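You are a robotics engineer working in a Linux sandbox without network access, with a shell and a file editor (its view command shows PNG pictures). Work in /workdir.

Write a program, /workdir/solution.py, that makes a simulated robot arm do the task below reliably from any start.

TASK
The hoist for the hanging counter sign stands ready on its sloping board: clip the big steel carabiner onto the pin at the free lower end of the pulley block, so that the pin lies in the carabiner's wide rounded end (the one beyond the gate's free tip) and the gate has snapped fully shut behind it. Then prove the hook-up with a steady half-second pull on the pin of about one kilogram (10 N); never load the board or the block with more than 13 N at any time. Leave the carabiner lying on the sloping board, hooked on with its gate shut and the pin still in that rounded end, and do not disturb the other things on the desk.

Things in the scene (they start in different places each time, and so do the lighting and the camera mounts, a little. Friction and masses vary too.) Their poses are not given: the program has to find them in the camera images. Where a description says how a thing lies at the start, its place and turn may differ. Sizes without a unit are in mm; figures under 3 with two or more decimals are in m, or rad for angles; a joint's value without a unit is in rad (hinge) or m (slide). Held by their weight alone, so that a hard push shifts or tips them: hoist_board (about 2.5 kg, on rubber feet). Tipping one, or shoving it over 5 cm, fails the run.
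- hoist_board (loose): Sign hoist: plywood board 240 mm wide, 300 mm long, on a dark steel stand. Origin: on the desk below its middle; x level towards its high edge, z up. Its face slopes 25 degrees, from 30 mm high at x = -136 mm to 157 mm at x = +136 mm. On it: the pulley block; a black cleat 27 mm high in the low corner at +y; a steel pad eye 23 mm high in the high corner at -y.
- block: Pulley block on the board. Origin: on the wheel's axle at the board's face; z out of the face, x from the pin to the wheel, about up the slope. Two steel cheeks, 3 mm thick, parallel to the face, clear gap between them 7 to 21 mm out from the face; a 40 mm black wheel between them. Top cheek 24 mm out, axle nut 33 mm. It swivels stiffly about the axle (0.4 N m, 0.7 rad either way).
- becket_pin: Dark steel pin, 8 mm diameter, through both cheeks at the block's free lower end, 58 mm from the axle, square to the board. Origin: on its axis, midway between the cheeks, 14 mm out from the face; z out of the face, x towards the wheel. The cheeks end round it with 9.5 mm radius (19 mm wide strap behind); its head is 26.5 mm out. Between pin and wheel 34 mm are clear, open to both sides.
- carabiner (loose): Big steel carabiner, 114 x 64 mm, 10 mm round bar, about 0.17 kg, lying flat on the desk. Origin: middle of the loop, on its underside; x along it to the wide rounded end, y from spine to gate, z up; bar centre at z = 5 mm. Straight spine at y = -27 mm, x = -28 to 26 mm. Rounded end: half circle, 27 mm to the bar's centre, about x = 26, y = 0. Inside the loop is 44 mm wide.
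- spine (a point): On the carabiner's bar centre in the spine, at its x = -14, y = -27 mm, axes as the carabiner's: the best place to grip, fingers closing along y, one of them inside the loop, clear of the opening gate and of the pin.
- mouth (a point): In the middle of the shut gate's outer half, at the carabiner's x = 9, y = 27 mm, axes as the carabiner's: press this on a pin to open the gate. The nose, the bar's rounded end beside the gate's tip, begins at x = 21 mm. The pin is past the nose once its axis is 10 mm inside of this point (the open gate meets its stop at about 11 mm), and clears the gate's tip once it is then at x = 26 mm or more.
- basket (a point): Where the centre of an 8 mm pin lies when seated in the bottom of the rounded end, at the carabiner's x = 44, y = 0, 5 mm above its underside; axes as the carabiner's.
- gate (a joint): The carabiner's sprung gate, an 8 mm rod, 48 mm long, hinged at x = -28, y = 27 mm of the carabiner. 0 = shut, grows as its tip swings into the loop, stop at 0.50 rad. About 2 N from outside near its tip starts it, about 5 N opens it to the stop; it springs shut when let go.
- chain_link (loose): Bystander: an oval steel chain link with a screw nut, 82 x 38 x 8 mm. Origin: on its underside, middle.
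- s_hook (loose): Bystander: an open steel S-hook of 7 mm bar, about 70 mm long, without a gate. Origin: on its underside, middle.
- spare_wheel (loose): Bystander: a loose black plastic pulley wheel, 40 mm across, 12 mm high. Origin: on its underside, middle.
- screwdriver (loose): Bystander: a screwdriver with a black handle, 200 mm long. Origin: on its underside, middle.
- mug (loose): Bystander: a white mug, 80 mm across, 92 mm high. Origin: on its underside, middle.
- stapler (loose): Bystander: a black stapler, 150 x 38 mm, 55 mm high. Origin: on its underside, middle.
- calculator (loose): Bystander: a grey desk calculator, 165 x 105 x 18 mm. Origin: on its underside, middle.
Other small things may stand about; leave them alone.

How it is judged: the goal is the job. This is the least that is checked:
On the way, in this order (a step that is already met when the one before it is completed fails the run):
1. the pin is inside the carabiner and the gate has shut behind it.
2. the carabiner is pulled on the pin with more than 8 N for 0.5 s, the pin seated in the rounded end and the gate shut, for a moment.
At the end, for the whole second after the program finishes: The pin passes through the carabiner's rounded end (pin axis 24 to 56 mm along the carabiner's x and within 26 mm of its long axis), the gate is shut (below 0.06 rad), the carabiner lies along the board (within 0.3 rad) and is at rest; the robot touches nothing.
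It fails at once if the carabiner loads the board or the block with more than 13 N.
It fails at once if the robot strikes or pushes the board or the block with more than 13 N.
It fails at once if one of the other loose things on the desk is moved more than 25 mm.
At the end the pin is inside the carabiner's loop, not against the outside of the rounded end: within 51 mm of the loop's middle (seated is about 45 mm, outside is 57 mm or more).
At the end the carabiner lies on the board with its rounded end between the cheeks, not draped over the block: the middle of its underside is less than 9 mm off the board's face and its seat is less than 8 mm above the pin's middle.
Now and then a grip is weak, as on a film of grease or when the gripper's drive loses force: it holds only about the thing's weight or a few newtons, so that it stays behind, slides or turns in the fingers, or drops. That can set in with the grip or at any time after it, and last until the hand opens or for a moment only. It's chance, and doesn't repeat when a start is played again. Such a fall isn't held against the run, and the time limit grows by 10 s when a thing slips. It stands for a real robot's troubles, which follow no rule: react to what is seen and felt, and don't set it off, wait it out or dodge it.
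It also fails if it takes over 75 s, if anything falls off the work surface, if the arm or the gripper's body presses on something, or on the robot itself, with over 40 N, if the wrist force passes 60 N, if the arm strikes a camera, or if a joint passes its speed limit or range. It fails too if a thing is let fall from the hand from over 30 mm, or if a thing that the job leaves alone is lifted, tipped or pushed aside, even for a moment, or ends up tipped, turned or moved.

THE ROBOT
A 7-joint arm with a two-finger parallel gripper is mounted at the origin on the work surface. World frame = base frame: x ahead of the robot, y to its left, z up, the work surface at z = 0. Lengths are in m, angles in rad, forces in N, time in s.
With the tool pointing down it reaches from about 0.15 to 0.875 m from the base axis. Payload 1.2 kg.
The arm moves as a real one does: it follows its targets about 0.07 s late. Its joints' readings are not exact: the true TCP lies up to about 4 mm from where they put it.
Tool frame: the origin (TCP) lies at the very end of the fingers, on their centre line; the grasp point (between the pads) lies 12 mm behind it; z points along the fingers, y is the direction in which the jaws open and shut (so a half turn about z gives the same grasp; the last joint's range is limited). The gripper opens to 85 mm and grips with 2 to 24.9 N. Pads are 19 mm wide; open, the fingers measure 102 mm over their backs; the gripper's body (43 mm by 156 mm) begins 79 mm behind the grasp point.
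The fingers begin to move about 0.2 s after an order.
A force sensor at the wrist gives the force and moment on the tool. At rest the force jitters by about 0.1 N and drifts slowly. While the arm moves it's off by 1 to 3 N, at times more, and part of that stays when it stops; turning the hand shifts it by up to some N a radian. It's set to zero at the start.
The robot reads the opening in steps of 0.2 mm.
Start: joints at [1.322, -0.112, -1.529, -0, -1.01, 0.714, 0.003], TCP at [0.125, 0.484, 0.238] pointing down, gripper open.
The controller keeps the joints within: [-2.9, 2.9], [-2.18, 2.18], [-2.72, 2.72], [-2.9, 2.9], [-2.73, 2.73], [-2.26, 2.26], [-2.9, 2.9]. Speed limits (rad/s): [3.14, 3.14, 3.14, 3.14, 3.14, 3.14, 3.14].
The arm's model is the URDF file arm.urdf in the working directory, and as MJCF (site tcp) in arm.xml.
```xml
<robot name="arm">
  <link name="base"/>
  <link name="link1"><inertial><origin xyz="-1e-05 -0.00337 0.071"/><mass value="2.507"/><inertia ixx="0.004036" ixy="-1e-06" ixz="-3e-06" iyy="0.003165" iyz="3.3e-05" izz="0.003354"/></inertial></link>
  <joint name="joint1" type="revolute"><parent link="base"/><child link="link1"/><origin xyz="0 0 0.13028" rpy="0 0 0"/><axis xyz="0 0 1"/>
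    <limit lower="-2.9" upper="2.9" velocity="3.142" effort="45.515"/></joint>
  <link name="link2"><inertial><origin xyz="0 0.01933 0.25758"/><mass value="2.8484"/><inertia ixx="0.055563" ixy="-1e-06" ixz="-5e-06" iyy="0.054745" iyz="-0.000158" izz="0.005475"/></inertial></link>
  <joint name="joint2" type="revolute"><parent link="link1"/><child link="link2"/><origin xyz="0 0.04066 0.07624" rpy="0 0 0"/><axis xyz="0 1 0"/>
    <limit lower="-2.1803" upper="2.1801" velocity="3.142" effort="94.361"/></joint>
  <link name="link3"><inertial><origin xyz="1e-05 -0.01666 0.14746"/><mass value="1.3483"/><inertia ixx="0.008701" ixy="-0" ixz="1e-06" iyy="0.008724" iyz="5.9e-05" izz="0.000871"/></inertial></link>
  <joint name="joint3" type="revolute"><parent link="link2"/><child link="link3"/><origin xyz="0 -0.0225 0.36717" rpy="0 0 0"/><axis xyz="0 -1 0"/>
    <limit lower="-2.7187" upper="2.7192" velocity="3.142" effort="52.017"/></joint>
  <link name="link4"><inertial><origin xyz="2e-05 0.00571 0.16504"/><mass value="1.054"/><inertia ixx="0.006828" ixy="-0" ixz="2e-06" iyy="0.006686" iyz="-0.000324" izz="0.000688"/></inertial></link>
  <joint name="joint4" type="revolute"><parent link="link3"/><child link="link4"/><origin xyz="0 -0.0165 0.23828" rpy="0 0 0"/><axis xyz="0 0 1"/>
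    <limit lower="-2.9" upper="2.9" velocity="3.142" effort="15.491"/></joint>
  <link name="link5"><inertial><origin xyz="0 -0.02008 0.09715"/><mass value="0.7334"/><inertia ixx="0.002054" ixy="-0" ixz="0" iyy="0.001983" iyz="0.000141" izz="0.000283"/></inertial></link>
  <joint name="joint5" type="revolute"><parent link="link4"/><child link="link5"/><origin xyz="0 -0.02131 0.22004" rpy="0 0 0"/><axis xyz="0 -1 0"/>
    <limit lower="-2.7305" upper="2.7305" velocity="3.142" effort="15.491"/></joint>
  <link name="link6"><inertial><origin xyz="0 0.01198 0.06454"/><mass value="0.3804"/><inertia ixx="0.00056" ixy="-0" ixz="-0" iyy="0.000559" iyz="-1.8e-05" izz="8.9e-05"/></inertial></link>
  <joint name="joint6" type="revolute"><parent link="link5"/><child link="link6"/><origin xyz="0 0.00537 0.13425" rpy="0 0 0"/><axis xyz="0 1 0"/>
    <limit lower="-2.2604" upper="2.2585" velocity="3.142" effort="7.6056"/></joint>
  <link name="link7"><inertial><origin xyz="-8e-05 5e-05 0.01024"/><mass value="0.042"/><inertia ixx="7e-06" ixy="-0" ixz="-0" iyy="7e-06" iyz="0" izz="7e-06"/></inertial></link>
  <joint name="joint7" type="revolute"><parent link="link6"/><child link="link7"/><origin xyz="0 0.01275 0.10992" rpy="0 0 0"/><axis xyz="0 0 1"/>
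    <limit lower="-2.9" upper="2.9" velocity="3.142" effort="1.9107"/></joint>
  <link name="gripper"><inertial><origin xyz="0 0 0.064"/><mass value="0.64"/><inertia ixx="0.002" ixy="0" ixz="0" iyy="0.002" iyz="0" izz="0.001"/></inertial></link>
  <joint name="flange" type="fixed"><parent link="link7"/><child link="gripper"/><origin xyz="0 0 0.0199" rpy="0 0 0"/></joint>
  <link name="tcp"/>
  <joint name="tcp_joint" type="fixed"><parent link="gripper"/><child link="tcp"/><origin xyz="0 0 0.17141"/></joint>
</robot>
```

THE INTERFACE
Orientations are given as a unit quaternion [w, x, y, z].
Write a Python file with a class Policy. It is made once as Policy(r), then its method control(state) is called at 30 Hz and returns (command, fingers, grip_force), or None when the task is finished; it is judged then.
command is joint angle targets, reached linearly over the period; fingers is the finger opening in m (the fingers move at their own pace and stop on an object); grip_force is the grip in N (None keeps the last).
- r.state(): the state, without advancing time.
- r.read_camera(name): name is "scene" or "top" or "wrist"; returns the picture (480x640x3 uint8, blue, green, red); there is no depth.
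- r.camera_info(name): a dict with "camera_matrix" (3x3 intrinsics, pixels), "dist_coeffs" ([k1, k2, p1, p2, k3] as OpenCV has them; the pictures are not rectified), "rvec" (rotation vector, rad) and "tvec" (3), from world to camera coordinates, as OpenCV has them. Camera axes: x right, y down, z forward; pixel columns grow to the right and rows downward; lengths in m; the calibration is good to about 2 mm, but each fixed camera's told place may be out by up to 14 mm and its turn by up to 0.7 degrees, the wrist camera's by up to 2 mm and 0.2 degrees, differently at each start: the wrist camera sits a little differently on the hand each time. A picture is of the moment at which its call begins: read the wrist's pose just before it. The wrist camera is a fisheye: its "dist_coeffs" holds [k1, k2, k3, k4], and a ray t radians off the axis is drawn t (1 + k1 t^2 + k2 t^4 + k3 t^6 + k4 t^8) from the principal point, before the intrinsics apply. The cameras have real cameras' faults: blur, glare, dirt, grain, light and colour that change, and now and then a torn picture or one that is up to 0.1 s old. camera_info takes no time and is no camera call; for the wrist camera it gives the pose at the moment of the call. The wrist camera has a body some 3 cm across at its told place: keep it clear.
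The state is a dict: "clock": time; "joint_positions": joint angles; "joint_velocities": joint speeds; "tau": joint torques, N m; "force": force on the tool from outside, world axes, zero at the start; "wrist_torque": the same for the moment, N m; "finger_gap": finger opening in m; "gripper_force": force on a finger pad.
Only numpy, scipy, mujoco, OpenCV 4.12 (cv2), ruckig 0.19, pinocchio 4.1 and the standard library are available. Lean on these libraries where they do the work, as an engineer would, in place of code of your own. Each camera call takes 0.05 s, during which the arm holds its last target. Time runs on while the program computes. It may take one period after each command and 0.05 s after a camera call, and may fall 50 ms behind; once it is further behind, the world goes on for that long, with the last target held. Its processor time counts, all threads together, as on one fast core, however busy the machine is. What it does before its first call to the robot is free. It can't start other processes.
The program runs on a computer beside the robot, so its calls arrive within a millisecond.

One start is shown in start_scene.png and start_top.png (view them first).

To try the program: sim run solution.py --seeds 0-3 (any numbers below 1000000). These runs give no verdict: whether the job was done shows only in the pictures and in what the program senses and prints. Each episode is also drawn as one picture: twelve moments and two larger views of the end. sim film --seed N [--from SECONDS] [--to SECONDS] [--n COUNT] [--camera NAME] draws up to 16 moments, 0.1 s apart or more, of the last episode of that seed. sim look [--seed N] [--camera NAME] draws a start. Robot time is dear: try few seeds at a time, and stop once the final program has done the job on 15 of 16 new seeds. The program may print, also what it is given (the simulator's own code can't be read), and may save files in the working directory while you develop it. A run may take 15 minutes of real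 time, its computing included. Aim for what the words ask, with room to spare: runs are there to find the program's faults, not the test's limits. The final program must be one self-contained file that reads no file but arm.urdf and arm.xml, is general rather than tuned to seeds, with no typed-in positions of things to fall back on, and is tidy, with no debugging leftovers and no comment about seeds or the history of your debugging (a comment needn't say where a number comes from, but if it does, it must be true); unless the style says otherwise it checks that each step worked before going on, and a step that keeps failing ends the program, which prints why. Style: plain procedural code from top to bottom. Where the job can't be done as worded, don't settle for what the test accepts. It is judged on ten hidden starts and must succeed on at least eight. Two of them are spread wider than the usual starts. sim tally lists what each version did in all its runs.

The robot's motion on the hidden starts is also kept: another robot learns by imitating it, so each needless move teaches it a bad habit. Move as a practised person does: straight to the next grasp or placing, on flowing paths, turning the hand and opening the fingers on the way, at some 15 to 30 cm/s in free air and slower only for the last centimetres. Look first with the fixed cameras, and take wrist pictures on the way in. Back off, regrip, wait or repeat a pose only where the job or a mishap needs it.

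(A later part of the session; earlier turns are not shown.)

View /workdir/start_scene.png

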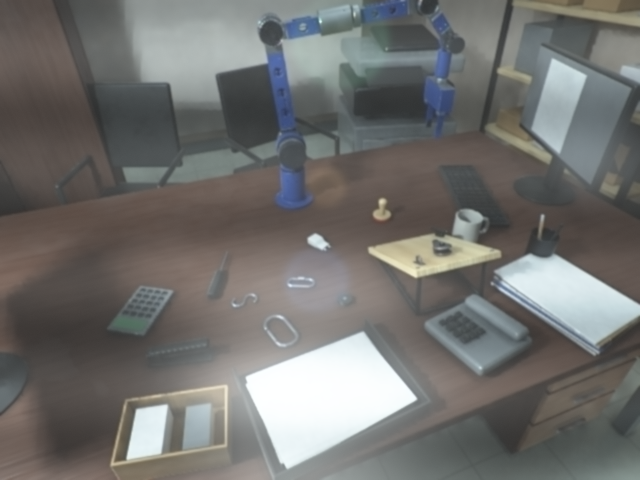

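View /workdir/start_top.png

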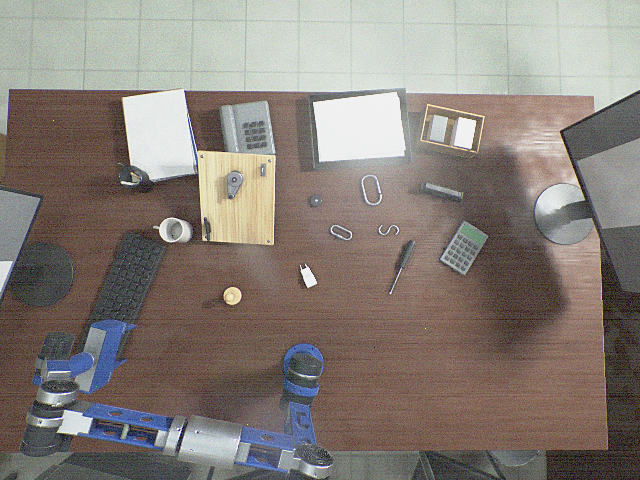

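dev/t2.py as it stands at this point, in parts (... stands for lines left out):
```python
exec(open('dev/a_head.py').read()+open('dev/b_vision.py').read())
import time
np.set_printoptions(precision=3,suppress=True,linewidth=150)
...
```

```bash
cd /workdir; mkdir -p dev/old; cp dev/[a-d]_*.py dev/old/; python3 - <<'E'
import re
exec(open('dev/ed.py').read())
sub('dev/d_job.py',("def show","def held_pose",""),
("def pull_angle","def hooked",'''def pull_angle(arm, hoist, held):
    """The angle to the block for the pull: in line with it, but nearly down the slope, so that
    the carabiner stays as it is left, and no further round than the wrist can turn."""
    swivel = heading(inv(hoist.board) @ hoist.pin) * np.sign(held[2, 2])
    joints, reached = arm.joints, CLIP_ANGLE
    for angle in np.linspace(CLIP_ANGLE, np.clip(swivel - np.clip(swivel, -0.15, 0.15), -0.3, 0.3), 40):
        joints = joints_for(hand_pose(on_pin(hoist.pin, held, 44, 0, angle)), joints)
        if abs(joints[6]) > WRIST_RANGE:
            break
        reached = angle
    return reached


def room_to_grip(arm, hoist, carabiner):
    """Whether the open fingers and the gripper's body would clear the board."""
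    corners = [(x, y, z) for x in (-1, 1) for y in np.linspace(-1, 1, 9) for z in [1]]
    points = np.vstack([np.multiply(corners, size) for size in ((9, 23, 10), (22, 78, 88))]) * MM
    points = apply(inv(hoist.board) @ hand_pose(grip_row(arm, carabiner)), points)
    return not ((abs(points[:, :2]) < BOARD_HALF).all(1) & (points[:, 2] < 0)).any()


'''),
("corners = [(x, y, z) for x in (-1, 1) for y in np.linspace(-1, 1, 9) for z in [1]]","corners = [(x, y, 1) for x in (-1, 1) for y in np.linspace(-1, 1, 9)]"),
("def clip(arm, pin, held)","def clip(arm, hoist, held)"),("last = pull_angle(arm, pin, held)","last = pull_angle(arm, hoist, held)"),("[on_pin(pin, held, x, y, last","[on_pin(hoist.pin, held, x, y, last"),
("clip(arm, hoist.pin, held)","clip(arm, hoist, held)"),("pull_angle(arm, hoist.pin, held)","pull_angle(arm, hoist, held)"),
('''        if carabiner is None:
            print("Stopped: the carabiner is nowhere to be seen.")
            return
''','''            if carabiner is None:
                print("Stopped: the carabiner is nowhere to be seen.")
                return
            if not room_to_grip(arm, hoist, carabiner):
                print("Stopped: the carabiner has fallen too near the board to be gripped.")
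                return
'''),
('''    if steady <= PULL_TIME:
        print("The carabiner did not hold the pull.")
''','''    if steady > PULL_TIME:
        print(f"Pulled on the pin with {pull:.1f} N for {steady:.2f} s.")
    else:
        print("The pull could not be held.")
'''),
('''            print("Done: the carabiner is hooked on, proved and lying on the board.")
''','''            x, y = (inv(carabiner) @ hoist.pin)[:2, 3] / MM
            print(f"Done: it lies hooked on, gate shut, the pin at its x = {x:.0f}, y = {y:.0f} mm.")
'''),
("seen, score = search_loop(view, image, carabiner","seen, rough_score = search_loop(view, image, carabiner"),("seen, share = fit_loop","seen, score = fit_loop"),("max(score, share)","max(rough_score, score)"))
for f in('dev/b_vision.py','dev/d_job.py'):
    s=open(f).read();s=''.join(l for l in s.splitlines(True) if "show('" not in l and "print('" not in l);open(f,'w').write(s)
# put helpers in the sections they belong to
s=open('dev/d_job.py').read()
def cut(a,b):
    global s
    i=s.index(a);j=s.index(b,i);t=s[i:j];s=s[:i]+s[j:];return t
hp=cut('def held_pose','def grip_row');sl=cut('def see_lying','def reach_for');open('dev/d_job.py','w').write(s)
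sub('dev/a_head.py',('def hand_at',hp+'def hand_at'));sub('dev/b_vision.py',('def see_held',sl+'def see_held'))
E
sh dev/mk.sh; awk 'length>100{print FILENAME": "FNR}' solution.py; sed -n 1,470p solution.py
```

```bash
cd /workdir; sed -n '471,$p' solution.py
```

```text
solution.py: 92
solution.py: 122
solution.py: 191
solution.py: 346
solution.py: 448
solution.py: 616
solution.py: 676
solution.py: 699
solution.py: 1068
solution.py: 1079
"""Clip the carabiner onto the pulley block's pin, prove it with a 10 N pull, lay it down.

The job is the generator do_job() at the bottom; each yield is one control period.

Poses are 4x4 matrices:
  hand       at the TCP, z up along the fingers, x as the tool's (the camera is at -x)
  board      in the middle of the face, x up the slope, z out of the face
  pin        midway between the cheeks, x towards the wheel, z out of the face
  carabiner  as in the task, but with its origin in the plane of the bar's centre
  held       the carabiner in the hand's frame
A path is an array with one hand pose per period: x, y, z, tilt x, tilt y, heading.
"""
from itertools import product
from types import SimpleNamespace

import cv2
import mujoco
import numpy as np
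import ruckig
from numpy.linalg import inv, norm
from scipy.interpolate import BPoly, CubicSpline
from scipy.spatial.transform import Rotation

cv2.setNumThreads(1)

MM = 0.001
PERIOD = 1 / 30
MODEL = mujoco.MjModel.from_xml_path("arm.xml")
DATA = mujoco.MjData(MODEL)

SPEED = 0.28                # m/s in free air
TOUCH_SPEED = 0.012         # m/s
TURN_SPEED = 1.7            # rad/s
WRIST_RANGE = 2.84          # rad, last joint
OPENING = 28 * MM           # one finger fits inside the loop
GRIP = 24.9                 # N
PULL = 10.0                 # N
PULL_TIME = 0.6             # s, the half second with room to spare
FORCE_GUARD = 7.5           # N, an unexpected force that stops a move
TRIES = 5

WORK_MIDDLE = (0.48, 0.0)   # what the arm can reach ahead of it is searched
WORK_REACH = 0.44
SLOPE = np.radians(25)
BOARD_HALF = np.array([150, 120]) * MM
BOARD_HEIGHT = 93.5 * MM    # middle of the face
BOARD_FEET = 120 * MM       # from its middle
PIN_HEIGHT = 14 * MM
BAR = 5 * MM                # radius
SPINE = np.array([-14, -27, 0]) * MM
BASKET = np.array([44, 0, 0]) * MM
HINGE = np.array([-28, 27, 0]) * MM
GRIP_DEPTH = 4.5 * MM       # from the fingertips to the bar's centre
ON_DESK = 15 * MM           # a carabiner lower than this is not on the board
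MOST_TURN = 0.36            # rad that it may have turned in the fingers and still be clipped on
GATE_SHUT = 0.09            # rad, as seen; a gate caught on the pin stands much wider open
LYING_PITCH = 0.06          # rad, with the rounded end on the lower cheek
CLIP_ANGLE = 0.9            # rad from the carabiner's x to the block's: the nose clears the wheel
# The pin's way through the carabiner: x and y in mm, and the share of the clip angle that is left.
STAND_OFF = (6, 57)
PIN_WAY = [(10, 46, 1), (11, 36, 1), (12, 26, 1), (15.5, 16, 1), (26, 11, 0.97),
           (31, 7, 0.8), (33, 3, 0.5), (36, 0.5, 0.18), (40, 0, 0)]


# ---------------------------------------------------------------- geometry

def pose(place=(0, 0, 0), turn=(0, 0, 0)):
    result = np.eye(4)
    result[:3, :3] = cv2.Rodrigues(np.array(turn, float))[0]
    result[:3, 3] = place
    return result


def apply(frame, points):
    return np.asarray(points) @ frame[:3, :3].T + frame[:3, 3]


def unit(vectors):
    return vectors / norm(vectors, axis=-1, keepdims=True)


def ease(share):
    share = np.clip(share, 0, 1)
    return share * share * (3 - 2 * share)


def heading(frame):
    return np.arctan2(frame[1, 0], frame[0, 0])


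def board_pose(x, y, yaw, lean=0.0):
    """A stand that is jammed against something may lean over its rear feet, flattening the slope."""
    height = BOARD_HEIGHT * np.cos(lean) + BOARD_FEET * abs(np.sin(lean))
    return pose((x, y, height), (0, 0, yaw)) @ pose(turn=(0, lean - SLOPE, 0))


def board_lean(board, least=0.025):
    lean = SLOPE - np.arcsin(board[2, 0])
    return lean if abs(lean) > least else 0.0


def line(start, end, count, z=0):
    """Outline rows (point, tangent) along a line given in mm, the inside to its left."""
    points = np.linspace((*start, z), (*end, z), count) * MM
    return np.hstack([points, np.tile(unit(points[-1] - points[0]), (count, 1))])


def arc(x, radius_x, radius_y, start, end, count, z=0):
    """Outline rows (point, tangent) along an ellipse about (x, 0), in mm and degrees."""
    t = np.radians(np.linspace(start, end, count))
    points = np.c_[x + radius_x * np.cos(t), radius_y * np.sin(t), 0 * t + z] * MM
    return np.hstack([points, unit(np.c_[-radius_x * np.sin(t), radius_y * np.cos(t), 0 * t])])


UP = np.array([0.0, 0.0, 1.0])
OVER_X = pose(turn=(np.pi, 0, 0))
OVER_Y = pose(turn=(0, np.pi, 0))
LOOK_ALIKES = [np.eye(4), OVER_X @ OVER_Y, OVER_X, OVER_Y]     # the last two lie face down
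HALF_TURN = np.arange(np.pi / 2, 3 * np.pi / 2, 0.13)
BOARD_EDGE = np.vstack([line((150, -110), (150, 110), 24), line((140, 120), (-140, 120), 24),
                        line((-150, 110), (-150, -110), 24), line((-140, -120), (140, -120), 24)])
CHEEK_EDGE = np.vstack([line((10, -11.5), (48, -23), 12, 10), arc(58, 24.5, 24.5, -100, 100, 22, 10),
                        line((48, 23), (10, 11.5), 12, 10), arc(0, 9.5, 9.5, 90, 270, 10, 10)])
HEAD_EDGE = arc(0, 6.3, 6.3, 0, 350, 36, 11.3)
LOOP = np.vstack([line((-26, -27), (24, -27), 15), arc(26, 27, 27, -87, 87, 24),
                  arc(-28, 22.6, 26.6, 95, 265, 22), line((15, 27), (-24, 27), 12)])
LOOP_RADIUS = np.r_[np.full(61, BAR), np.full(12, 4 * MM)]
# What the gripper hides: finger sections (height, half width, inside, back) and the body's side.
FINGER = np.array([[0, 9, -1, 9], [26, 9, -1, 9], [42, 9, 2, 16], [75, 10, 2, 16]]) * MM
BODY = np.vstack([line((-22, -80), (-22, 80), 12, 86), line((-22, 80), (-22, -80), 12, 150)])[:, :3]


def held_pose(face_up):
    """The carabiner gripped by its spine, its loop on the side that the camera sees."""
    return pose(GRIP_DEPTH * UP) @ (np.eye(4) if face_up else OVER_Y) @ pose(-SPINE)


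def hand_at(joints):
    DATA.qpos[:] = joints
    mujoco.mj_kinematics(MODEL, DATA)
    tool = pose(DATA.site_xpos[0])
    tool[:3, :3] = DATA.site_xmat[0].reshape(3, 3)
    return tool @ OVER_X


def joints_for(hand, joints, rounds=3):
    """Inverse kinematics; the seventh equation shares the wrist's bend between joints 5 and 6."""
    jacobian = np.zeros((7, 7))
    jacobian[6, 4:6] = 0.7, 1
    for _ in range(rounds):
        now = hand_at(joints)
        mujoco.mj_comPos(MODEL, DATA)
        mujoco.mj_jacSite(MODEL, DATA, jacobian[:3], jacobian[3:6], 0)
        turn = Rotation.from_matrix(hand[:3, :3] @ now[:3, :3].T).as_rotvec()
        error = np.r_[hand[:3, 3] - now[:3, 3], turn, -jacobian[6] @ joints]
        joints = joints + np.linalg.solve(jacobian.T @ jacobian + 1e-5 * np.eye(7),
                                          jacobian.T @ error)
    return joints


# ---------------------------------------------------------------- pictures

def take_picture(arm, camera):
    state = arm.robot.state()
    info = arm.robot.camera_info(camera)
    picture = arm.robot.read_camera(camera)
    arm.picture_time = state["clock"]
    return make_view(picture, info, hand_at(state["joint_positions"]), state["finger_gap"])


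def make_view(picture, info, hand, gap):
    """A picture's geometry and its maps of brightness and of greyness (steel against wood)."""
    blue, green, red = cv2.split(cv2.GaussianBlur(picture.astype(np.float32), (5, 5), 0.7) + 10)
    grey = cv2.GaussianBlur((2 * blue - red - green) / (blue + green + red), (3, 3), 0.6)
    view = SimpleNamespace(
        matrix=np.array(info["camera_matrix"]), lens=np.ravel(info["dist_coeffs"]),
        from_world=pose(np.ravel(info["tvec"]), np.ravel(info["rvec"])), hand=hand,
        bright=green, grey=grey, clear=np.ones(green.shape, np.float32))
    if len(view.lens) == 4:
        for side in (-1, 1):
            for lower, upper in zip(FINGER, FINGER[1:]):
                hide(view, apply(hand, [(sign * x, side * (gap / 2 + y), z)
                                        for z, x, *ys in (lower, upper)
                                        for y in ys for sign in (-1, 1)]))
        cv2.fillPoly(view.clear, [project(view, apply(hand, BODY)).astype(np.int32)], 0)
    return view


def hide(view, points):
    """Marks what lies behind a convex body as not to be measured."""
    cv2.fillConvexPoly(view.clear, cv2.convexHull(project(view, points).round().astype(np.int32)), 0)


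def project(view, points):
    x, y, z = np.moveaxis(apply(view.from_world, points), -1, 0)
    k = view.lens
    if len(k) == 4:
        radius = np.sqrt(x * x + y * y) + 1e-12
        angle = np.arctan2(radius, z)
        s = angle * angle
        scale = angle * (1 + s * (k[0] + s * (k[1] + s * (k[2] + s * k[3])))) / radius
    else:
        s = (x * x + y * y) / (z * z)
        scale = (1 + s * (k[0] + s * (k[1] + s * k[4]))) / z
    return np.stack([view.matrix[0, 0] * scale * x + view.matrix[0, 2],
                     view.matrix[1, 1] * scale * y + view.matrix[1, 2]], -1)


def sample(image, pixels):
    grid = pixels.astype(np.float32).reshape(len(pixels), -1, 2)
    values = cv2.remap(image, grid, None, cv2.INTER_LINEAR, borderMode=cv2.BORDER_REPLICATE)
    return values.reshape(pixels.shape[:-1])


def plane_pixels(view, plane, half, step):
    """Where a square grid on a plane's x and y is drawn."""
    ticks = np.arange(-half, half + 1) * step
    x, y = np.meshgrid(ticks, ticks)
    return project(view, apply(plane, np.stack([x, y, 0 * x], -1)))


def search(view, image, contrast, plane, probes, reach, step, yaws):
    """Slides and turns a pattern over a plane; returns the best pose and its score, at most 1.

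    Each probe is a row of points, of which the first should be higher in the image than the rest.
    """
    slide = round(reach / step)
    margin = int(norm(probes, axis=-1).max() / step) + 1
    pixels = plane_pixels(view, plane, slide + margin, step)
    window = (2 * slide + 1,) * 2
    flat = np.lib.stride_tricks.sliding_window_view(sample(image, pixels) / contrast, window)
    clear = np.lib.stride_tricks.sliding_window_view(sample(view.clear, pixels), window)
    best = None, -np.inf
    for yaw in yaws:
        cells = np.rint(apply(pose(turn=(0, 0, yaw)), probes) / step).astype(int) + margin
        values = flat[cells[..., 1], cells[..., 0]]
        votes = np.clip(values[:, 0] - values[:, 1:].max(1), -1, 1)
        scores = (votes * clear[cells[..., 1], cells[..., 0]].min(1)).mean(0)
        _, score, _, cell = cv2.minMaxLoc(cv2.GaussianBlur(scores, (3, 3), 0.5))
        if score > best[1]:
            best = plane @ pose((*(np.array(cell) - slide) * step, 0), (0, 0, yaw)), score
    return best


def probes_across(outline, *offsets):
    outward = np.cross(outline[:, 3:], (0, 0, 1))
    return np.stack([outline[:, :3] + offset * outward for offset in offsets], 1)


def find_edges(view, image, contrast, frame, outline, reach, radius=None):
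    """Measures an outline whose inside is higher in the image or, given a radius, a round bar.

    Returns the model points, where they are seen, the normals there, and weights from 0 to 1.
    """
    points, along = apply(frame, outline[:, :3]), outline[:, 3:] @ frame[:3, :3].T
    facing = frame[:3, 2] if radius is None else points - inv(view.from_world)[:3, 3]
    across = unit(np.cross(along, facing))[:, None]
    offsets = np.linspace(-reach, reach, 25)
    places = points[:, None] + offsets[:, None] * across
    pixels = project(view, places)
    stride = (pixels[:, -1:] - pixels[:, :1]) / (2 * reach)
    blur = max(1.2 * MM, reach / 8) * stride
    if radius is None:
        response = strength = sample(image, pixels - blur) - sample(image, pixels + blur)
    else:
        half = radius[:, None, None] * stride
        left, right = (sample(image, pixels + side * (half - 1.5 * blur))
                       - sample(image, pixels + side * (half + 1.5 * blur)) for side in (-1, 1))
        strength = np.minimum(left, right)
        response = np.sqrt(np.maximum(left, 0) * np.maximum(right, 0))
    rows, peak = np.arange(len(points)), response.argmax(1)
    tangent = unit(project(view, points + MM * along) - pixels[:, 12])
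    weight = np.clip(strength[rows, peak] / contrast, 0, 1) * (peak % 24 > 0)
    weight *= sample(view.clear, pixels[:, 12:13] + np.array([[-BAR], [BAR]]) * stride).min(1)
    return outline[:, :3], pixels[rows, peak], tangent[:, ::-1] * (1, -1), weight


def fit(view, frame, measure, spread, reaches):
    """Fits a pose to measured edges; spread says how far each of its six freedoms may be out.

    Returns the pose and the share of the outline that agrees with it.
    """
    start, change, spread = frame, np.zeros(6), np.array(spread) + 1e-7
    for reach in reaches:
        points, seen, normals, weight = measure(frame, reach * MM)
        trials = [start @ pose(c[:3], c[3:]) for c in change + 1e-5 * np.eye(7, 6, -1)]
        drawn = ((project(view, [apply(t, points) for t in trials]) - seen) * normals).sum(-1)
        jacobian, move = (drawn[1:] - drawn[0]).T / 1e-5, np.zeros(6)
        for scale in np.linspace(reach, max(0.6, reach / 4), 5):
            miss = drawn[0] + jacobian @ move
            weighted = jacobian.T * weight / (1 + (miss / scale) ** 2) ** 2
            move = -np.linalg.solve(weighted @ jacobian + np.diag(spread ** -2),
                                    weighted @ drawn[0] + change / spread ** 2)
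        change = change + move
        frame = start @ pose(change[:3], change[3:])
    visible = sample(view.clear, seen).sum()
    return frame, (weight * (abs(miss) < 1.2)).sum() / max(visible, len(points) / 2)


# ---------------------------------------------------------------- finding things

def survey_board(view, centre, reach, step, yaws, leans):
    """Tries the board at every place of a grid: a pale rectangle with a darker block on it."""
    image = cv2.GaussianBlur(np.log(view.bright) - view.grey, (0, 0), 1.2)
    darkest = cv2.erode(image, np.ones((15, 15), np.uint8))
    probes = probes_across(BOARD_EDGE[2::4], -step, step).reshape(-1, 3)
    probes = np.vstack([probes, (-0.06, 0, 0), (0.06, 0, 0.024)])
    ticks = np.arange(-reach, reach + step / 2, step)
    shifts = np.stack(np.meshgrid(ticks, ticks, 0), -1).reshape(-1, 1, 3)
    best = None, -np.inf
    for yaw, lean in product(yaws, leans):
        board = board_pose(*centre, yaw, lean)
        pixels = project(view, apply(board, probes) + shifts)
        edge, middle = sample(image, pixels[:, :-2]), sample(darkest, pixels[:, -2:])
        clear = sample(view.clear, pixels[:, 1:-2:2])
        scores = (0.75 * (clear * np.tanh((edge[:, ::2] - edge[:, 1::2]) / 0.25)).mean(1)
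                  + 0.25 * np.tanh((middle[:, 0] - middle[:, 1]) / 0.25))
        if scores.max() > best[1]:
            best = pose(shifts[scores.argmax(), 0]) @ board, scores.max()
    return best


def fit_board(view, board, spread, reaches):
    def measure(frame, reach):
        return find_edges(view, view.bright, 15, frame, BOARD_EDGE, reach)
    return fit(view, board, measure, spread, reaches)


def block_outline(view, pin):
    """Against the wood one sees the top cheek's far side and the lower cheek's near side."""
    camera = inv(view.from_world @ pin)[:3, 3]
    near = (np.cross(CHEEK_EDGE[:, 3:], UP) * (camera - CHEEK_EDGE[:, :3])).sum(1) > 0
    return CHEEK_EDGE[~near], CHEEK_EDGE[near] * (1, 1, -1, 1, 1, 1)


def search_pin(view, image, board, guess=None):
    """The block's outline anywhere about the board's middle, or near a guess."""
    plane, reach, turn = board @ pose(PIN_HEIGHT * UP), 0.07, 0.7
    if guess is not None:
        on_board = inv(board) @ guess
        plane = board @ pose((*on_board[:2, 3], PIN_HEIGHT), heading(on_board) * UP)
        reach, turn = 0.02, 0.2
    probes = probes_across(np.vstack(block_outline(view, plane))[::2], -2.5 * MM, 2.5 * MM)
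    camera = inv(view.from_world @ plane)[:3, 3]
    probes -= (camera - probes) * probes[..., 2:] / (camera[2] - probes[..., 2:])
    return search(view, image, 0.1, plane, probes, reach, 2 * MM, np.arange(-turn, turn + 0.05, 0.1))[0]


def fit_pin(view, image, pin):
    """Fits the block's outline for its direction, then centres it on the pin's dark head."""
    dark = -view.bright

    def outline(frame, reach):
        return find_edges(view, image, 0.05, frame, np.vstack(block_outline(view, frame)), reach)

    def top(frame, reach):
        parts = [find_edges(view, image, 0.05, frame, block_outline(view, frame)[0][::2], reach),
                 find_edges(view, dark, 8, frame, HEAD_EDGE, 2 * MM)]
        return [np.concatenate(part) for part in zip(*parts)]

    pin, _ = fit(view, pin, outline, (0.01, 0.01, 0, 0, 0, 0.2), (6, 3))
    to_head = pose(HEAD_EDGE[0, 2] * UP)
    probes = probes_across(HEAD_EDGE, -2 * MM, 1.5 * MM)
    head, _ = search(view, dark, 25, pin @ to_head, probes, 6 * MM, 0.5 * MM, [0])
    return fit(view, head @ inv(to_head), top, (0.002, 0.002, 0, 0, 0, 0.1), (3, 2))


def steel_on_desk(view):
    """Steel is greyer and brighter than the desk; scaling by the local contrast undoes glare."""
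    image = view.grey + 0.3 * np.log(view.bright)
    size = (31, 31) if len(view.lens) == 4 else (19, 19)
    image -= cv2.blur(image, size)
    return 0.04 * image / np.sqrt(cv2.blur(image * image, size) + 1e-5)


def steel_on_board(view):
    """Steel is greyer than the wood and, where the wood is overexposed, darker at its edges."""
    white = np.clip((view.bright - 215) / 40, 0, 1)
    return view.grey - white * np.clip(0.6 * cv2.blur(white, (41, 41)) - 0.06, 0, 0.25)


def fit_loop(view, image, carabiner, spread, reaches):
    """Returns the pose, turned about the spine, and how well the bar stands out there, up to 1."""
    outline = LOOP - np.r_[SPINE, 0, 0, 0]

    def measure(frame, reach):
        return find_edges(view, image, 0.05, frame, outline, reach, LOOP_RADIUS)

    carabiner = fit(view, carabiner @ pose(SPINE), measure, spread, reaches)[0] @ pose(-SPINE)
    pixels = project(view, apply(carabiner, probes_across(LOOP, *np.array([-3, 3, -8, 8]) * MM)))
    values, clear = sample(image, pixels), sample(view.clear, pixels).min(1)
    votes = np.clip((values[:, :2] - values[:, 2:]).min(1) / 0.04, -1, 1)
    return carabiner, votes @ clear / max(clear.sum(), len(LOOP) / 3)


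def search_loop(view, image, plane, reach, yaws):
    probes = probes_across(LOOP[::3], 0, -9 * MM, 9 * MM)
    return search(view, image, 0.08, plane, probes, reach, 3 * MM, yaws)


def notch_depth(view, carabiner):
    """How much darker the bar is where the gap between gate and nose should be."""
    x, y = np.meshgrid(np.arange(12, 30), np.arange(25, 30))
    pixels = project(view, apply(carabiner, np.stack([x, y, 0 * x], -1) * MM))
    if sample(view.clear, pixels).mean() < 0.8:
        return 0.15     # hidden: between a notch and none
    along = np.log(sample(view.bright, pixels).mean(0))
    return (np.minimum(along[:-10], along[10:]) - along[5:-5]).max()


def right_way_round(view, carabiner, turns):
    """Of the look-alike turns of the loop, the one that shows the notch; the first if unclear."""
    depths = np.array([notch_depth(view, carabiner @ turn) for turn in turns])
    depths[0] = 1.3 * depths[0] + 0.03
    return carabiner @ turns[depths.argmax()]


def gate_angle(view, carabiner):
    """The angle about its hinge at which the gate's outer half is seen."""
    angles = np.arange(-0.06, 0.52, 0.02)
    probes = probes_across(line((22, 0), (42, 0), 9), -2 * MM, 2 * MM, -6 * MM, 6 * MM)
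    values = sample(steel_on_board(view), project(view, [
        apply(carabiner @ pose(HINGE, (0, 0, -angle)), probes) for angle in angles]))
    return angles[(values @ (1, 1, -1, -1)).sum(1).argmax()]


def find_board(view):
    """The board anywhere in a fixed camera's picture, and its score."""
    board, _ = survey_board(view, WORK_MIDDLE, 0.36, 0.018, np.arange(-0.75, 0.76, 0.15), [0])
    yaws = heading(board) + np.arange(-0.12, 0.13, 0.04)
    board, score = survey_board(view, board[:2, 3], 0.03, 0.006, yaws, np.arange(-0.1, 0.45, 0.1))
    board, _ = fit_board(view, board, (0.02, 0.02, 0.02, 0.01, 0.1, 0.05), (12, 9, 9))
    return board_pose(*board[:2, 3], heading(board), board_lean(board, 0.06)), score


def see_hoist(view, hoist, near=False):
    """Board and pin from a wrist picture, or None if it does not show them well."""
    yaws = heading(hoist.board) + np.array([-0.04, 0, 0.04])
    guesses = [hoist.board] + [survey_board(view, hoist.board[:2, 3], 0.036, 0.006, yaws, [lean])[0]
                               for lean in {0.0, board_lean(hoist.board)}]
    fits = [fit_board(view, guess, (0.02, 0.02, 0.01, 0.005, 0.03, 0.05), (14, 8, 4, 3))
            for guess in guesses]
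    board, board_share = max(fits, key=lambda match: match[1])
    if not board_lean(board):
        board, board_share = fit_board(view, board_pose(*board[:2, 3], heading(board)),
                                       (0.01, 0.01, 0.01, 0.002, 0.002, 0.05), (8, 3, 3))
    image = steel_on_board(view)
    pin, pin_share = fit_pin(view, image, search_pin(view, image, board, hoist.pin if near else None))
    if board_share > (0.65 if board_lean(board) else 0.5) and pin_share > 0.5:
        return SimpleNamespace(board=board, pin=pin, sure=True)
    return None


def glimpse_hoist(view, hoist):
    """The hoist as seen in passing, unless its height or heading betrays an old picture."""
    seen = see_hoist(view, hoist)
    if seen is None:
        return hoist
    height = board_pose(0, 0, 0, board_lean(seen.board))[2, 3]
    old = (abs(seen.board[2, 3] - height) > 8 * MM
           or abs(heading(seen.board) - heading(hoist.board)) > 0.04)
    return hoist if old else seen


def see_lying(view, carabiner, reach):
    """The carabiner near where it is thought to lie, or None."""
    on_desk = carabiner[2, 3] < ON_DESK
    image = steel_on_desk(view) if on_desk else steel_on_board(view)
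    seen, rough_score = search_loop(view, image, carabiner, reach, np.arange(-0.32, 0.33, 0.08))
    spread = (0.01, 0.01, 4 * MM if on_desk else 0, 0, 0, 0.2)
```

```text
    seen, score = fit_loop(view, image, seen, spread, (6, 3, 3))
    if on_desk:
        seen[2, 3] = BAR
    return seen if max(rough_score, score) > 0.4 else None


def see_held(view, grasp, images, least):
    """Where the carabiner now is in the hand, or None if it is too far from how it was grasped.

    In a weak grip its weight rolls it about the spine, so several rolls are tried.
    """
    spread = (4 * MM, MM, MM, 0.08, 0.06, 0.01)
    spine = pose(apply(grasp, SPINE))
    guesses = [view.hand @ spine @ pose(turn=(roll, 0, 0)) @ inv(spine) @ grasp
               for roll in (0, -0.14, -0.28)]
    for steel in images:
        image = steel(view)
        seen, score = max((fit_loop(view, image, guess, spread, (7, 4, 3, 3)) for guess in guesses),
                          key=lambda match: match[1])
        held = inv(view.hand) @ seen
        turned = Rotation.from_matrix((inv(grasp) @ held)[:3, :3]).magnitude()
        if score > least and turned < MOST_TURN and norm(apply(held - grasp, SPINE)) < 8 * MM:
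            return held
    return None


# ---------------------------------------------------------------- motion

def hand_pose(row):
    return pose(row[:3], (row[3], row[4], 0)) @ pose(turn=(0, 0, row[5]))


def hand_row(hand):
    """A path row for a hand pose, its heading wound the way the last joint can go."""
    axis = np.cross((0, 0, 1), hand[:3, 2])
    tilt = axis / np.sinc(np.arccos(min(hand[2, 2], 1)) / np.pi)
    bearing = np.arctan2(hand[1, 3], hand[0, 3])
    turn = heading(pose(turn=-tilt) @ hand)
    return np.r_[hand[:3, 3], tilt[:2], bearing - (bearing - turn) % (2 * np.pi)]


def tick(arm, row=None, hold_height=False):
    """One control period, towards a new hand pose if one is given.

    Joint friction puts the hand off its path by more than the cheeks allow, so between them
    the height, as the joints read it, is corrected by feedback.
    """
    if row is not None:
        arm.row = np.array(row)
    hand = hand_pose(arm.row)
    sag = (arm.places[0] - hand_now(arm)[:3, 3]) @ hand[:3, 2]
    sag = np.clip(sag, -2 * MM, 2 * MM) if hold_height else 0
    arm.boost += 0.08 * (2.5 * sag - arm.boost)
    arm.places = arm.places[-2:] + [arm.row[:3]]
    wanted = joints_for(hand @ pose((arm.boost + 0.4 * sag) * UP), arm.joints, 2)
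    wanted = np.clip(wanted, MODEL.jnt_range[:, 0] + 0.03, MODEL.jnt_range[:, 1] - 0.03)
    arm.joints = arm.joints + np.clip(wanted - arm.joints, -2.5 * PERIOD, 2.5 * PERIOD)
    yield arm.joints, arm.opening, arm.grip
    arm.forces = arm.forces[-14:] + [np.array(arm.state["force"])]


def hand_now(arm):
    return hand_at(arm.state["joint_positions"])


def holding(arm):
    return arm.opening == 0 and arm.state["finger_gap"] > 5 * MM


def firmly(arm):
    return arm.state["gripper_force"] > 0.8 * GRIP


def wait(arm, seconds, hold_height=False):
    for _ in range(round(seconds / PERIOD)):
        yield from tick(arm, hold_height=hold_height)


def force(arm, count=1):
    return np.mean(arm.forces[-count:], axis=0)


def timed(rows, speed, turn_speed=TURN_SPEED, ramp=0.3, end_speed=0.0):
    """Turns a finely sampled curve into a path with a smooth start and end."""
    steps = np.diff(rows, axis=0)
    cost = np.hypot(norm(steps[:, :3], axis=1) / speed, norm(steps[:, 3:], axis=1) / turn_speed)
    progress = np.r_[0, np.cumsum(cost + 1e-9)]
    request, profile = ruckig.InputParameter(1), ruckig.Trajectory(1)
    request.current_position, request.target_position = [0], [progress[-1]]
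    request.target_velocity = [end_speed / np.ravel(speed)[-1]]
    request.max_velocity, request.max_acceleration = [1], [1 / ramp]
    request.max_jerk = [6 / ramp]
    ruckig.Ruckig(1).calculate(request, profile)
    times = np.linspace(0, profile.duration, int(profile.duration / PERIOD) + 2)[1:]
    done = [profile.at_time(t)[0][0] for t in times]
    return np.stack([np.interp(done, progress, column) for column in rows.T], 1)


def swing(start, goal, leave, arrive, board, room=0.05):
    """A curve that leaves and arrives along the given offsets and turns the hand in between.

    It is raised until a carabiner in the hand would keep clear of the board and what is on it.
    """
    share = np.linspace(0, 1, 81)
    turns = start[3:] + ease((share[:, None] - 0.1) / 0.8) * (goal - start)[3:]
    load, to_board = apply(held_pose(True), LOOP[::9, :3]), inv(board)
    for extra in np.arange(0, 0.3, 0.03):
        out, back = leave + extra * UP, arrive + 0.4 * extra * UP
        corners = np.array([start[:3], start[:3] + 0.7 * out, start[:3] + out,
                            goal[:3] + back, goal[:3] + 0.7 * back, goal[:3]])
        rows = np.hstack([BPoly(corners[:, None], [0, 1])(share), turns])
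        points = np.array([apply(to_board @ hand_pose(row), load) for row in rows[::3]])
        over = (abs(points[..., :2]) < BOARD_HALF + 12 * MM).all(-1)
        from_ends = np.minimum(*(norm(rows[::3, :3] - end[:3], axis=1) for end in (start, goal)))
        low = points[..., 2] < np.minimum(room, 0.5 * from_ends)[:, None]
        if not (over & low)[from_ends > 0.02].any():
            break
    return rows


def brake(arm, path, index):
    """Comes smoothly to rest along a path."""
    for ahead in np.cumsum(np.linspace(0.85, 0.1, 6)):
        yield from tick(arm, [np.interp(index + ahead, range(len(path)), c) for c in path.T])


def bumped(arm):
    """A sudden force in free air. The arm's jolt at a camera call reads as some newtons too."""
    jolt = 4.0 if arm.state["clock"] - arm.picture_time < 0.3 else 0.0
    return norm(force(arm) - usual_force(arm)) > FORCE_GUARD + jolt


def usual_force(arm):
    return np.median(arm.forces, axis=0)


def flight(rows, end_speed=0.0):
    """A path through free air, slower for the first and last centimetres."""
    from_ends = np.minimum(*(norm(rows[1:, :3] - end[:3], axis=1) for end in rows[[0, -1]]))
    return timed(rows, np.minimum(SPEED, 0.07 + 2 * from_ends), ramp=0.2, end_speed=end_speed)


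def steer(path, index, goal, spare=0):
    """Bends the rest of a path to a new goal, done that many periods before the end."""
    left = len(path) - index - 1
    path[index + 1:] += ease(np.arange(1, left + 1) / max(left - spare, 1))[:, None] * (goal - path[-1])


def follow(arm, path, limit=FORCE_GUARD, hold_height=False, rest=None):
    """Follows a path; stops with False if the load drops or the force changes by the limit."""
    rest, loaded = force(arm, 3) if rest is None else rest, holding(arm)
    for index, row in enumerate(path):
        yield from tick(arm, row, hold_height)
        if norm(force(arm) - rest) > limit:
            yield from give_way(arm, rest)
            return False
        if loaded and not holding(arm):
            yield from brake(arm, path, index)
            return False
    return True


def give_way(arm, rest):
    """Yields to the force on the hand until it is back at its rest value."""
    yield from tick(arm, np.r_[hand_now(arm)[:3, 3], arm.row[3:]])
    for _ in range(20):
        load = force(arm) - rest
        if norm(load) < 2:
            break
        yield from tick(arm, shifted(arm.row, 0.015 * PERIOD * unit(load)))


def move(arm, goal, speed, **guard):
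    return (yield from follow(arm, timed(np.array([arm.row, goal]), speed, ramp=0.2), **guard))


def shifted(row, offset):
    return row + np.r_[offset, 0, 0, 0]


# ---------------------------------------------------------------- the steps

def grip_row(arm, carabiner):
    """The hand at the spine. Where the wrist falls short, closing turns the carabiner the rest."""
    row = hand_row(carabiner @ inv(held_pose(carabiner[2, 2] > 0)))
    if carabiner[2, 3] < ON_DESK:
        middle = np.arctan2(row[1], row[0]) - np.pi
        wanted = row[5] + np.array([-2, 0, 2]) * np.pi
        possible = np.clip(wanted, middle - WRIST_RANGE, middle + WRIST_RANGE)
        row[5] = possible[np.argmin(abs(possible - wanted) + 0.03 * abs(possible - arm.row[5]))]
    return row


def on_pin(pin, held, x, y, angle):
    """The hand when the pin is at the carabiner's x, y (mm) and the block points along angle."""
    side = np.eye(4) if held[2, 2] > 0 else OVER_X
    carabiner = pin @ side @ pose(turn=(0, 0, -angle)) @ pose((-x * MM, -y * MM, 0))
    return hand_row(carabiner @ inv(held))


def pull_angle(arm, hoist, held):
    """The angle to the block for the pull: in line with it, but nearly down the slope, so that
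    the carabiner stays as it is left, and no further round than the wrist can turn."""
    swivel = heading(inv(hoist.board) @ hoist.pin) * np.sign(held[2, 2])
    joints, reached = arm.joints, CLIP_ANGLE
    for angle in np.linspace(CLIP_ANGLE, np.clip(swivel - np.clip(swivel, -0.15, 0.15), -0.3, 0.3), 40):
        joints = joints_for(hand_pose(on_pin(hoist.pin, held, 44, 0, angle)), joints)
        if abs(joints[6]) > WRIST_RANGE:
            break
        reached = angle
    return reached


def room_to_grip(arm, hoist, carabiner):
    """Whether the open fingers and the gripper's body would clear the board."""
    corners = [(x, y, 1) for x in (-1, 1) for y in np.linspace(-1, 1, 9)]
    points = np.vstack([np.multiply(corners, size) for size in ((9, 23, 10), (22, 78, 88))]) * MM
    points = apply(inv(hoist.board) @ hand_pose(grip_row(arm, carabiner)), points)
    return not ((abs(points[:, :2]) < BOARD_HALF).all(1) & (points[:, 2] < 0)).any()


def hooked(carabiner, pin):
    """Whether the pin passes through the rounded end."""
    x, y, z = (inv(carabiner) @ pin)[:3, 3] / MM
    return x > 24 and np.hypot(x - 26, y) < 24 and abs(z) < 7


def sight_error(arm, hoist):
    """How much too high the wrist camera sees things, from the board's known height over the desk."""
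    if board_lean(hoist.board):
        return 0.0
    return np.clip(0.8 * (hoist.board[2, 3] - arm.desk_height - BOARD_HEIGHT), -2 * MM, 2 * MM)


def look_over_desk(arm):
    """Board, pin and carabiner from a fixed camera, once two pictures show the board at rest."""
    for camera in ("top", "top", "top", "scene") * 2:
        view = take_picture(arm, camera)
        before, _ = find_board(view)
        carabiner, score = search_loop(view, steel_on_desk(view), pose((*WORK_MIDDLE, BAR)),
                                       WORK_REACH, HALF_TURN)
        carabiner = right_way_round(view, carabiner, LOOK_ALIKES[:2])
        if board_lean(before):
            yield from wait(arm, 0.7)
        view = take_picture(arm, camera)
        board, board_score = find_board(view)
        moved = norm(apply(board - before, BOARD_EDGE[:, :3]), axis=1).max()
        if board_score > 0.5 and score > 0.55 and moved < 12 * MM:
            pin = search_pin(view, steel_on_board(view), board)
            return SimpleNamespace(board=board, pin=pin, sure=False), carabiner
    return None, None


def look_for_carabiner(arm, hoist):
    """After a mishap: the best match on the desk or on the board in any camera."""
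    for _ in range(3):
        yield from wait(arm, 0.2)
        found = []
        for camera in ("wrist", "top", "scene"):
            view = take_picture(arm, camera)
            for image, plane, reach in (
                    (steel_on_desk(view), pose((*WORK_MIDDLE, BAR)), WORK_REACH),
                    (steel_on_board(view), hoist.board @ pose(7 * MM * UP), 0.12)):
                found.append((*search_loop(view, image, plane, reach, HALF_TURN), view))
                show(camera, *found[-1][:2])
            carabiner, score, view = max(found, key=lambda match: match[1])
            if score > 0.7:
                break
        if score > 0.45:
            return right_way_round(view, carabiner, LOOK_ALIKES)
    return None


def reach_for(arm, hoist, carabiner, turns):
    """Brings the open fingers round the spine, taking wrist pictures on the way.

    Returns whether it got there, and the hoist and the carabiner as now seen.
    """
    arm.opening, arm.grip = OPENING, GRIP
    above = (5 * MM if carabiner[2, 3] < ON_DESK else -sight_error(arm, hoist)) * UP
    goal = shifted(grip_row(arm, carabiner), above)
    way = (goal - arm.row)[:3]
    distance = min(norm(way[:2]), 0.16)
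    leave = way * (0.45, 0.45, 0) + max(0, distance + way[2]) * UP
    arrive = max(distance, 0.04) * hand_pose(goal)[:3, 2]
    path = flight(swing(arm.row, goal, leave, arrive, hoist.board), TOUCH_SPEED)
    passing = norm(path[:, :3] - apply(hoist.board, 0.25 * UP), axis=1).argmin()
    look_at, sightings = 0.15, 0
    for index, row in enumerate(path):
        yield from tick(arm, row)
        if bumped(arm):
            print("The hand bumped into something on its way to the carabiner.")
            yield from give_way(arm, usual_force(arm))
            return False, hoist, carabiner
        if not hoist.sure and index in (passing, passing + 6):
            hoist = glimpse_hoist(take_picture(arm, "wrist"), hoist)
        left = norm((path[-1] - row)[:3])
        if left > look_at:
            continue
        view = take_picture(arm, "wrist")
        seen = see_lying(view, carabiner, 0.045)
        if seen is not None:
            carabiner = right_way_round(view, seen, turns) if sightings == 0 else seen
            sightings += 1
            goal = shifted(grip_row(arm, carabiner), above)
        if norm((goal - path[-1])[2:]) > 0.6 or (sightings == 0 and left < 0.06):
            yield from brake(arm, path, index)
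            return False, hoist, carabiner
        steer(path, index, goal, spare=3)
        if seen is None:
            look_at = left - 0.03 if left > 0.06 else -1
        else:
            look_at = 0.065 if left > 0.1 else -1
    return True, hoist, carabiner


def grip(arm, on_desk):
    """On the desk the fingertips first feel for it, which fixes how deep the bar is held."""
    if on_desk:
        rest = force(arm, 2)
        while force(arm)[2] - rest[2] < 2.5 and arm.row[2] > -8 * MM:
            yield from tick(arm, shifted(arm.row, -TOUCH_SPEED * PERIOD * UP))
        arm.desk_height = hand_now(arm)[2, 3] + GRIP_DEPTH - BAR
        arm.row[2] = hand_now(arm)[2, 3] + 1.3 * MM
    for _ in range(2):
        arm.opening, firm = 0, 0
        for _ in range(25):
            yield from tick(arm)
            firm = firm + 1 if firmly(arm) else 0
            if firm == 3:
                return abs(arm.state["finger_gap"] - 2 * BAR) < 2.5 * MM
        print("The grip is weak.")
        yield from let_go(arm)
    return False


def let_go(arm):
    arm.opening, arm.grip = OPENING, GRIP
    for _ in range(20):
        if arm.state["finger_gap"] > 0.7 * OPENING:
            break
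        yield from tick(arm)


def withdraw(arm):
    """Lets go and rises, a little forwards, so that the wrist camera sees the whole carabiner."""
    yield from let_go(arm)
    away = hand_pose(arm.row)[:3, :3] @ (0.03, 0, 0.08)
    yield from follow(arm, flight(np.linspace(arm.row, shifted(arm.row, away), 20)), 10)


def stand_off(hoist, held):
    """The gate just short of the pin, or well above that while the pin's place is uncertain."""
    height = (4 if hoist.sure else 40) * MM
    return shifted(on_pin(hoist.pin, held, *STAND_OFF, CLIP_ANGLE), height * hoist.pin[:3, 2])


def carry(arm, hoist, grasp):
    """Lifts the carabiner and brings its gate before the pin, watching that it stays put.

    Returns whether it got there, and the hoist as now seen.
    """
    start = arm.row
    path = flight(swing(start, stand_off(hoist, grasp), 0.14 * UP, 0.08 * hoist.pin[:3, 2],
                        hoist.board))
    lifted = np.argmax(path[:, 2] > start[2] + 0.03)
    nearing = np.argmax(norm((path - path[-1])[:, :3], axis=1) < 0.07)
    looks, doubt, weak = {lifted, nearing}, False, 0
    for index, row in enumerate(path):
        yield from tick(arm, row)
        if index > lifted + 6 and bumped(arm):
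            print("The carabiner bumped into something on its way.")
            yield from give_way(arm, usual_force(arm))
            return False, hoist
        weak = 0 if firmly(arm) else weak + 1
        if weak == 1:
            looks.add(index + 3)
        lost = not holding(arm) or (weak > 2 and index <= lifted)
        if index in looks and not lost:
            view = take_picture(arm, "wrist")
            held = see_held(view, grasp, (steel_on_board, steel_on_desk), 0.3)
            lost, doubt = held is None and doubt, held is None
            if index == nearing:
                hoist = glimpse_hoist(view, hoist)
            if doubt:
                looks.add(index + 2)
            elif index >= nearing:
                steer(path, index, stand_off(hoist, held))
        if lost:
            print("The carabiner slipped in the fingers.")
            yield from brake(arm, path, index)
            return False, hoist
    return True, hoist


def set_down(arm, hoist, home):
    """Lays the carabiner where the hand pose home picked it up; returns whether it got there.

    It may hang from its spine, so the hand comes down on a quarter circle about the gate's place.
    """
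    hand = hand_pose(home)
    height = arm.row[2] - home[2]
    near = norm((arm.row - home)[:2]) < 0.05
    top = np.arcsin(np.clip(height / 0.075, 0.1, 0.95)) if near else 1.25
    rows = np.array([shifted(home, 0.054 * (1 - np.cos(a)) * hand[:3, 1]
                             + (0.075 * np.sin(a) + 2 * MM) * UP) for a in np.linspace(top, 0, 30)])
    leave = 0.1 * hand_pose(arm.row)[:3, 2]
    way = (np.linspace(arm.row, rows[0], 20) if near
           else swing(arm.row, rows[0], leave, 0.1 * UP, hoist.board, room=0.1))
    if not (yield from follow(arm, flight(way), limit=10)):
        return False
    rest, stuck = force(arm, 3), 0
    for row in timed(rows, 0.06, ramp=0.15):
        yield from tick(arm, row)
        while norm(force(arm) - rest) > 6 and stuck < 30:
            arm.grip, stuck = 4.0, stuck + 1    # it stands on the desk: let it turn in the fingers
            yield from tick(arm)
    return True


def aim(arm, hoist, grasp):
    """Pin and carabiner from one still picture, so that the camera's own error cancels."""
    for attempt in range(5):
        yield from wait(arm, 0.16, hold_height=True)
        if not holding(arm):
            break
        view = take_picture(arm, "wrist")
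        seen = see_hoist(view, hoist, near=hoist.sure and attempt < 3)
        if seen is None:
            continue
        hoist = seen
        held = see_held(view, pose(sight_error(arm, hoist) * UP) @ grasp, [steel_on_board], 0.4)
        if held is None:
            continue
        if norm((stand_off(hoist, held) - arm.row)[:3]) < 14 * MM:
            return hoist, held
        yield from move(arm, stand_off(hoist, held), 0.06, limit=5)
    print("The pin or the carabiner is not seen where it should be.")
    return hoist, None


def clip(arm, hoist, held):
    """Presses the gate on the pin, slips the pin round the nose and turns in line with the block.

    Returns whether the carabiner is held on the pin. If blocked, it backs out, unless the gate
    has already shut behind the pin.
    """
    last = pull_angle(arm, hoist, held)
    knots = [arm.row] + [on_pin(hoist.pin, held, x, y, last + share * (CLIP_ANGLE - last))
                         for x, y, share in PIN_WAY]
    curve = CubicSpline(np.linspace(0, 1, len(knots)), knots, bc_type="natural")
    rows = curve(np.linspace(0, 1, 200))
    rest = force(arm, 3)
    if (yield from follow(arm, timed(rows, 0.032, 0.9, 0.15), hold_height=True)):
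        return True
    if not holding(arm):
        print("The carabiner slipped out of the fingers.")
        return False
    print("The carabiner was blocked on its way onto the pin.")
    reached = norm((rows - arm.row) * (1, 1, 1, 0, 0, 0.1), axis=1).argmin()
    back = np.vstack([arm.row, rows[reached::-1]])
    free = yield from follow(arm, timed(back, 0.025, 0.7, 0.15), hold_height=True, rest=rest)
    return holding(arm) and not free


def check_clip(arm, hoist, grasp):
    """The carabiner in the hand if a picture shows it round the pin with its gate shut, or None."""
    for _ in range(3):
        yield from wait(arm, 0.13, hold_height=True)
        view = take_picture(arm, "wrist")
        held = see_held(view, pose(sight_error(arm, hoist) * UP) @ grasp, [steel_on_board], 0.3)
        if held is not None:
            carabiner = view.hand @ held
            if hooked(carabiner, hoist.pin) and gate_angle(view, carabiner) < GATE_SHUT:
                return held
    print("The carabiner has slipped or its gate is not shut.")
    return None


def prove(arm, pin, held):
    """Pulls on the pin under force control and eases off; returns whether the pull was held."""
    start, rest = arm.row, force(arm, 6)
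    down = -(hand_pose(start) @ held)[:3, 0]
    slack = BASKET[0] - (inv(hand_pose(start) @ held) @ pin)[0, 3]
    steady = 0.0
    for _ in range(round(5 / PERIOD)):
        load = force(arm, 2) - rest
        pull = -load @ down
        steady = steady + PERIOD if pull > PULL - (1.3 if steady else 0.7) else 0.0
        travel = (hand_now(arm)[:3, 3] - start[:3]) @ down
        if steady > PULL_TIME or travel > slack + 9 * MM or norm(load) > 12:
            break
        speed = min(5 * MM * (PULL - pull), 15 * MM)
        yield from tick(arm, shifted(arm.row, PERIOD * speed * down), hold_height=pull < 1)
    if steady > PULL_TIME:
        print(f"Pulled on the pin with {pull:.1f} N for {steady:.2f} s.")
    else:
        print("The pull could not be held.")
    for _ in range(40):
        if (rest - force(arm)) @ down < 3:
            break
        yield from tick(arm, shifted(arm.row, -PERIOD * 30 * MM * down))
    return steady > PULL_TIME


def lay_down(arm, pin, held):
    """Lowers the rounded end to the lower cheek and the narrow end to the board.

    A hand that is tilted stops short, to leave its fingers room to open.
    Returns where the carabiner will lie.
    """
    level = hand_pose(np.r_[hand_now(arm)[:3, 3], arm.row[3:]]) @ held
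    seat, normal = pose(apply(level, BASKET)), pin[:3, 2]
    drop = ((inv(pin) @ seat)[2, 3] + 1.5 * MM) * normal
    stages = [seat @ pose(-drop, pitch * np.cross(level[:3, 0], normal)) @ inv(seat) @ level
              for pitch in np.linspace(LYING_PITCH, 0, 7)]
    tips = [(0, side * (OPENING / 2 + FINGER[0, 3]), 0) for side in (-1, 1)]
    for stage in stages:
        hand = stage @ inv(held)
        if apply(inv(pin) @ hand, tips)[:, 2].min() > -PIN_HEIGHT:
            break
    yield from move(arm, hand_row(hand), 0.02, limit=6, hold_height=True)
    return stages[0]


def inspect(arm, hoist, carabiner):
    """After letting go: the carabiner if it lies hooked on with its gate shut, or None."""
    for _ in range(3):
        yield from wait(arm, 0.13)
        view = take_picture(arm, "wrist")
        seen = see_lying(view, carabiner, 0.03)
        if seen is not None and hooked(seen, hoist.pin) and gate_angle(view, seen) < GATE_SHUT:
            return seen
    return None


# ---------------------------------------------------------------- the job

def do_job(arm):
    hoist, carabiner = yield from look_over_desk(arm)
    if hoist is None:
        print("Stopped: the fixed cameras do not show the board and the carabiner.")
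        return
    home, turns, proved = grip_row(arm, carabiner), LOOK_ALIKES[:2], False

    for _ in range(TRIES):
        if carabiner is None:
            carabiner, turns = (yield from look_for_carabiner(arm, hoist)), LOOK_ALIKES
            if carabiner is None:
                print("Stopped: the carabiner is nowhere to be seen.")
                return
            if not room_to_grip(arm, hoist, carabiner):
                print("Stopped: the carabiner has fallen too near the board to be gripped.")
                return

        # Take it by the spine.
        going, hoist, carabiner = yield from reach_for(arm, hoist, carabiner, turns)
        on_desk, clipped = carabiner[2, 3] < ON_DESK, hooked(carabiner, hoist.pin)
        going = going and (yield from grip(arm, on_desk))
        if not going:
            yield from withdraw(arm)
            carabiner = None
            continue
        held = grasp = held_pose(carabiner[2, 2] > 0)
        if on_desk:
            home = arm.row

        # Clip it on, or raise it off the board if it is on already.
        if clipped:
            held = pose(sight_error(arm, hoist) * UP) @ grasp
            angle = pull_angle(arm, hoist, held)
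            yield from move(arm, on_pin(hoist.pin, held, 38, 0, angle), 0.015, hold_height=True)
        else:
            proved = False
            going, hoist = yield from carry(arm, hoist, grasp)
            for _ in range(2):
                if going and not clipped:
                    hoist, held = yield from aim(arm, hoist, grasp)
                    going = held is not None
                    clipped = going and (yield from clip(arm, hoist, held))
        if not clipped:
            if holding(arm) and not (yield from set_down(arm, hoist, home)) and holding(arm):
                print("Stopped: the carabiner is caught on something and cannot be set down.")
                return
            yield from withdraw(arm)
            carabiner = None
            continue

        # Prove the hook-up and leave it lying.
        checked = yield from check_clip(arm, hoist, grasp)
        if checked is not None:
            proved = yield from prove(arm, hoist.pin, checked)
        carabiner = yield from lay_down(arm, hoist.pin, held)
        yield from withdraw(arm)
        carabiner = yield from inspect(arm, hoist, carabiner)
        if proved and carabiner is not None:
            x, y = (inv(carabiner) @ hoist.pin)[:2, 3] / MM
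            print(f"Done: it lies hooked on, gate shut, the pin at its x = {x:.0f}, y = {y:.0f} mm.")
            return
    print(f"Stopped: the carabiner was not hooked on and proved in {TRIES} tries.")


class Policy:
    def __init__(self, r):
        state = r.state()
        joints = np.array(state["joint_positions"])
        row = hand_row(hand_at(joints))
        self.arm = SimpleNamespace(robot=r, state=state, joints=joints, row=row, places=[row[:3]],
                                   boost=0.0, desk_height=0.0, picture_time=0.0, opening=OPENING, grip=GRIP, forces=[np.zeros(3)])
        self.job = do_job(self.arm)

    def control(self, state):
        self.arm.state = state
        return next(self.job, None)
```

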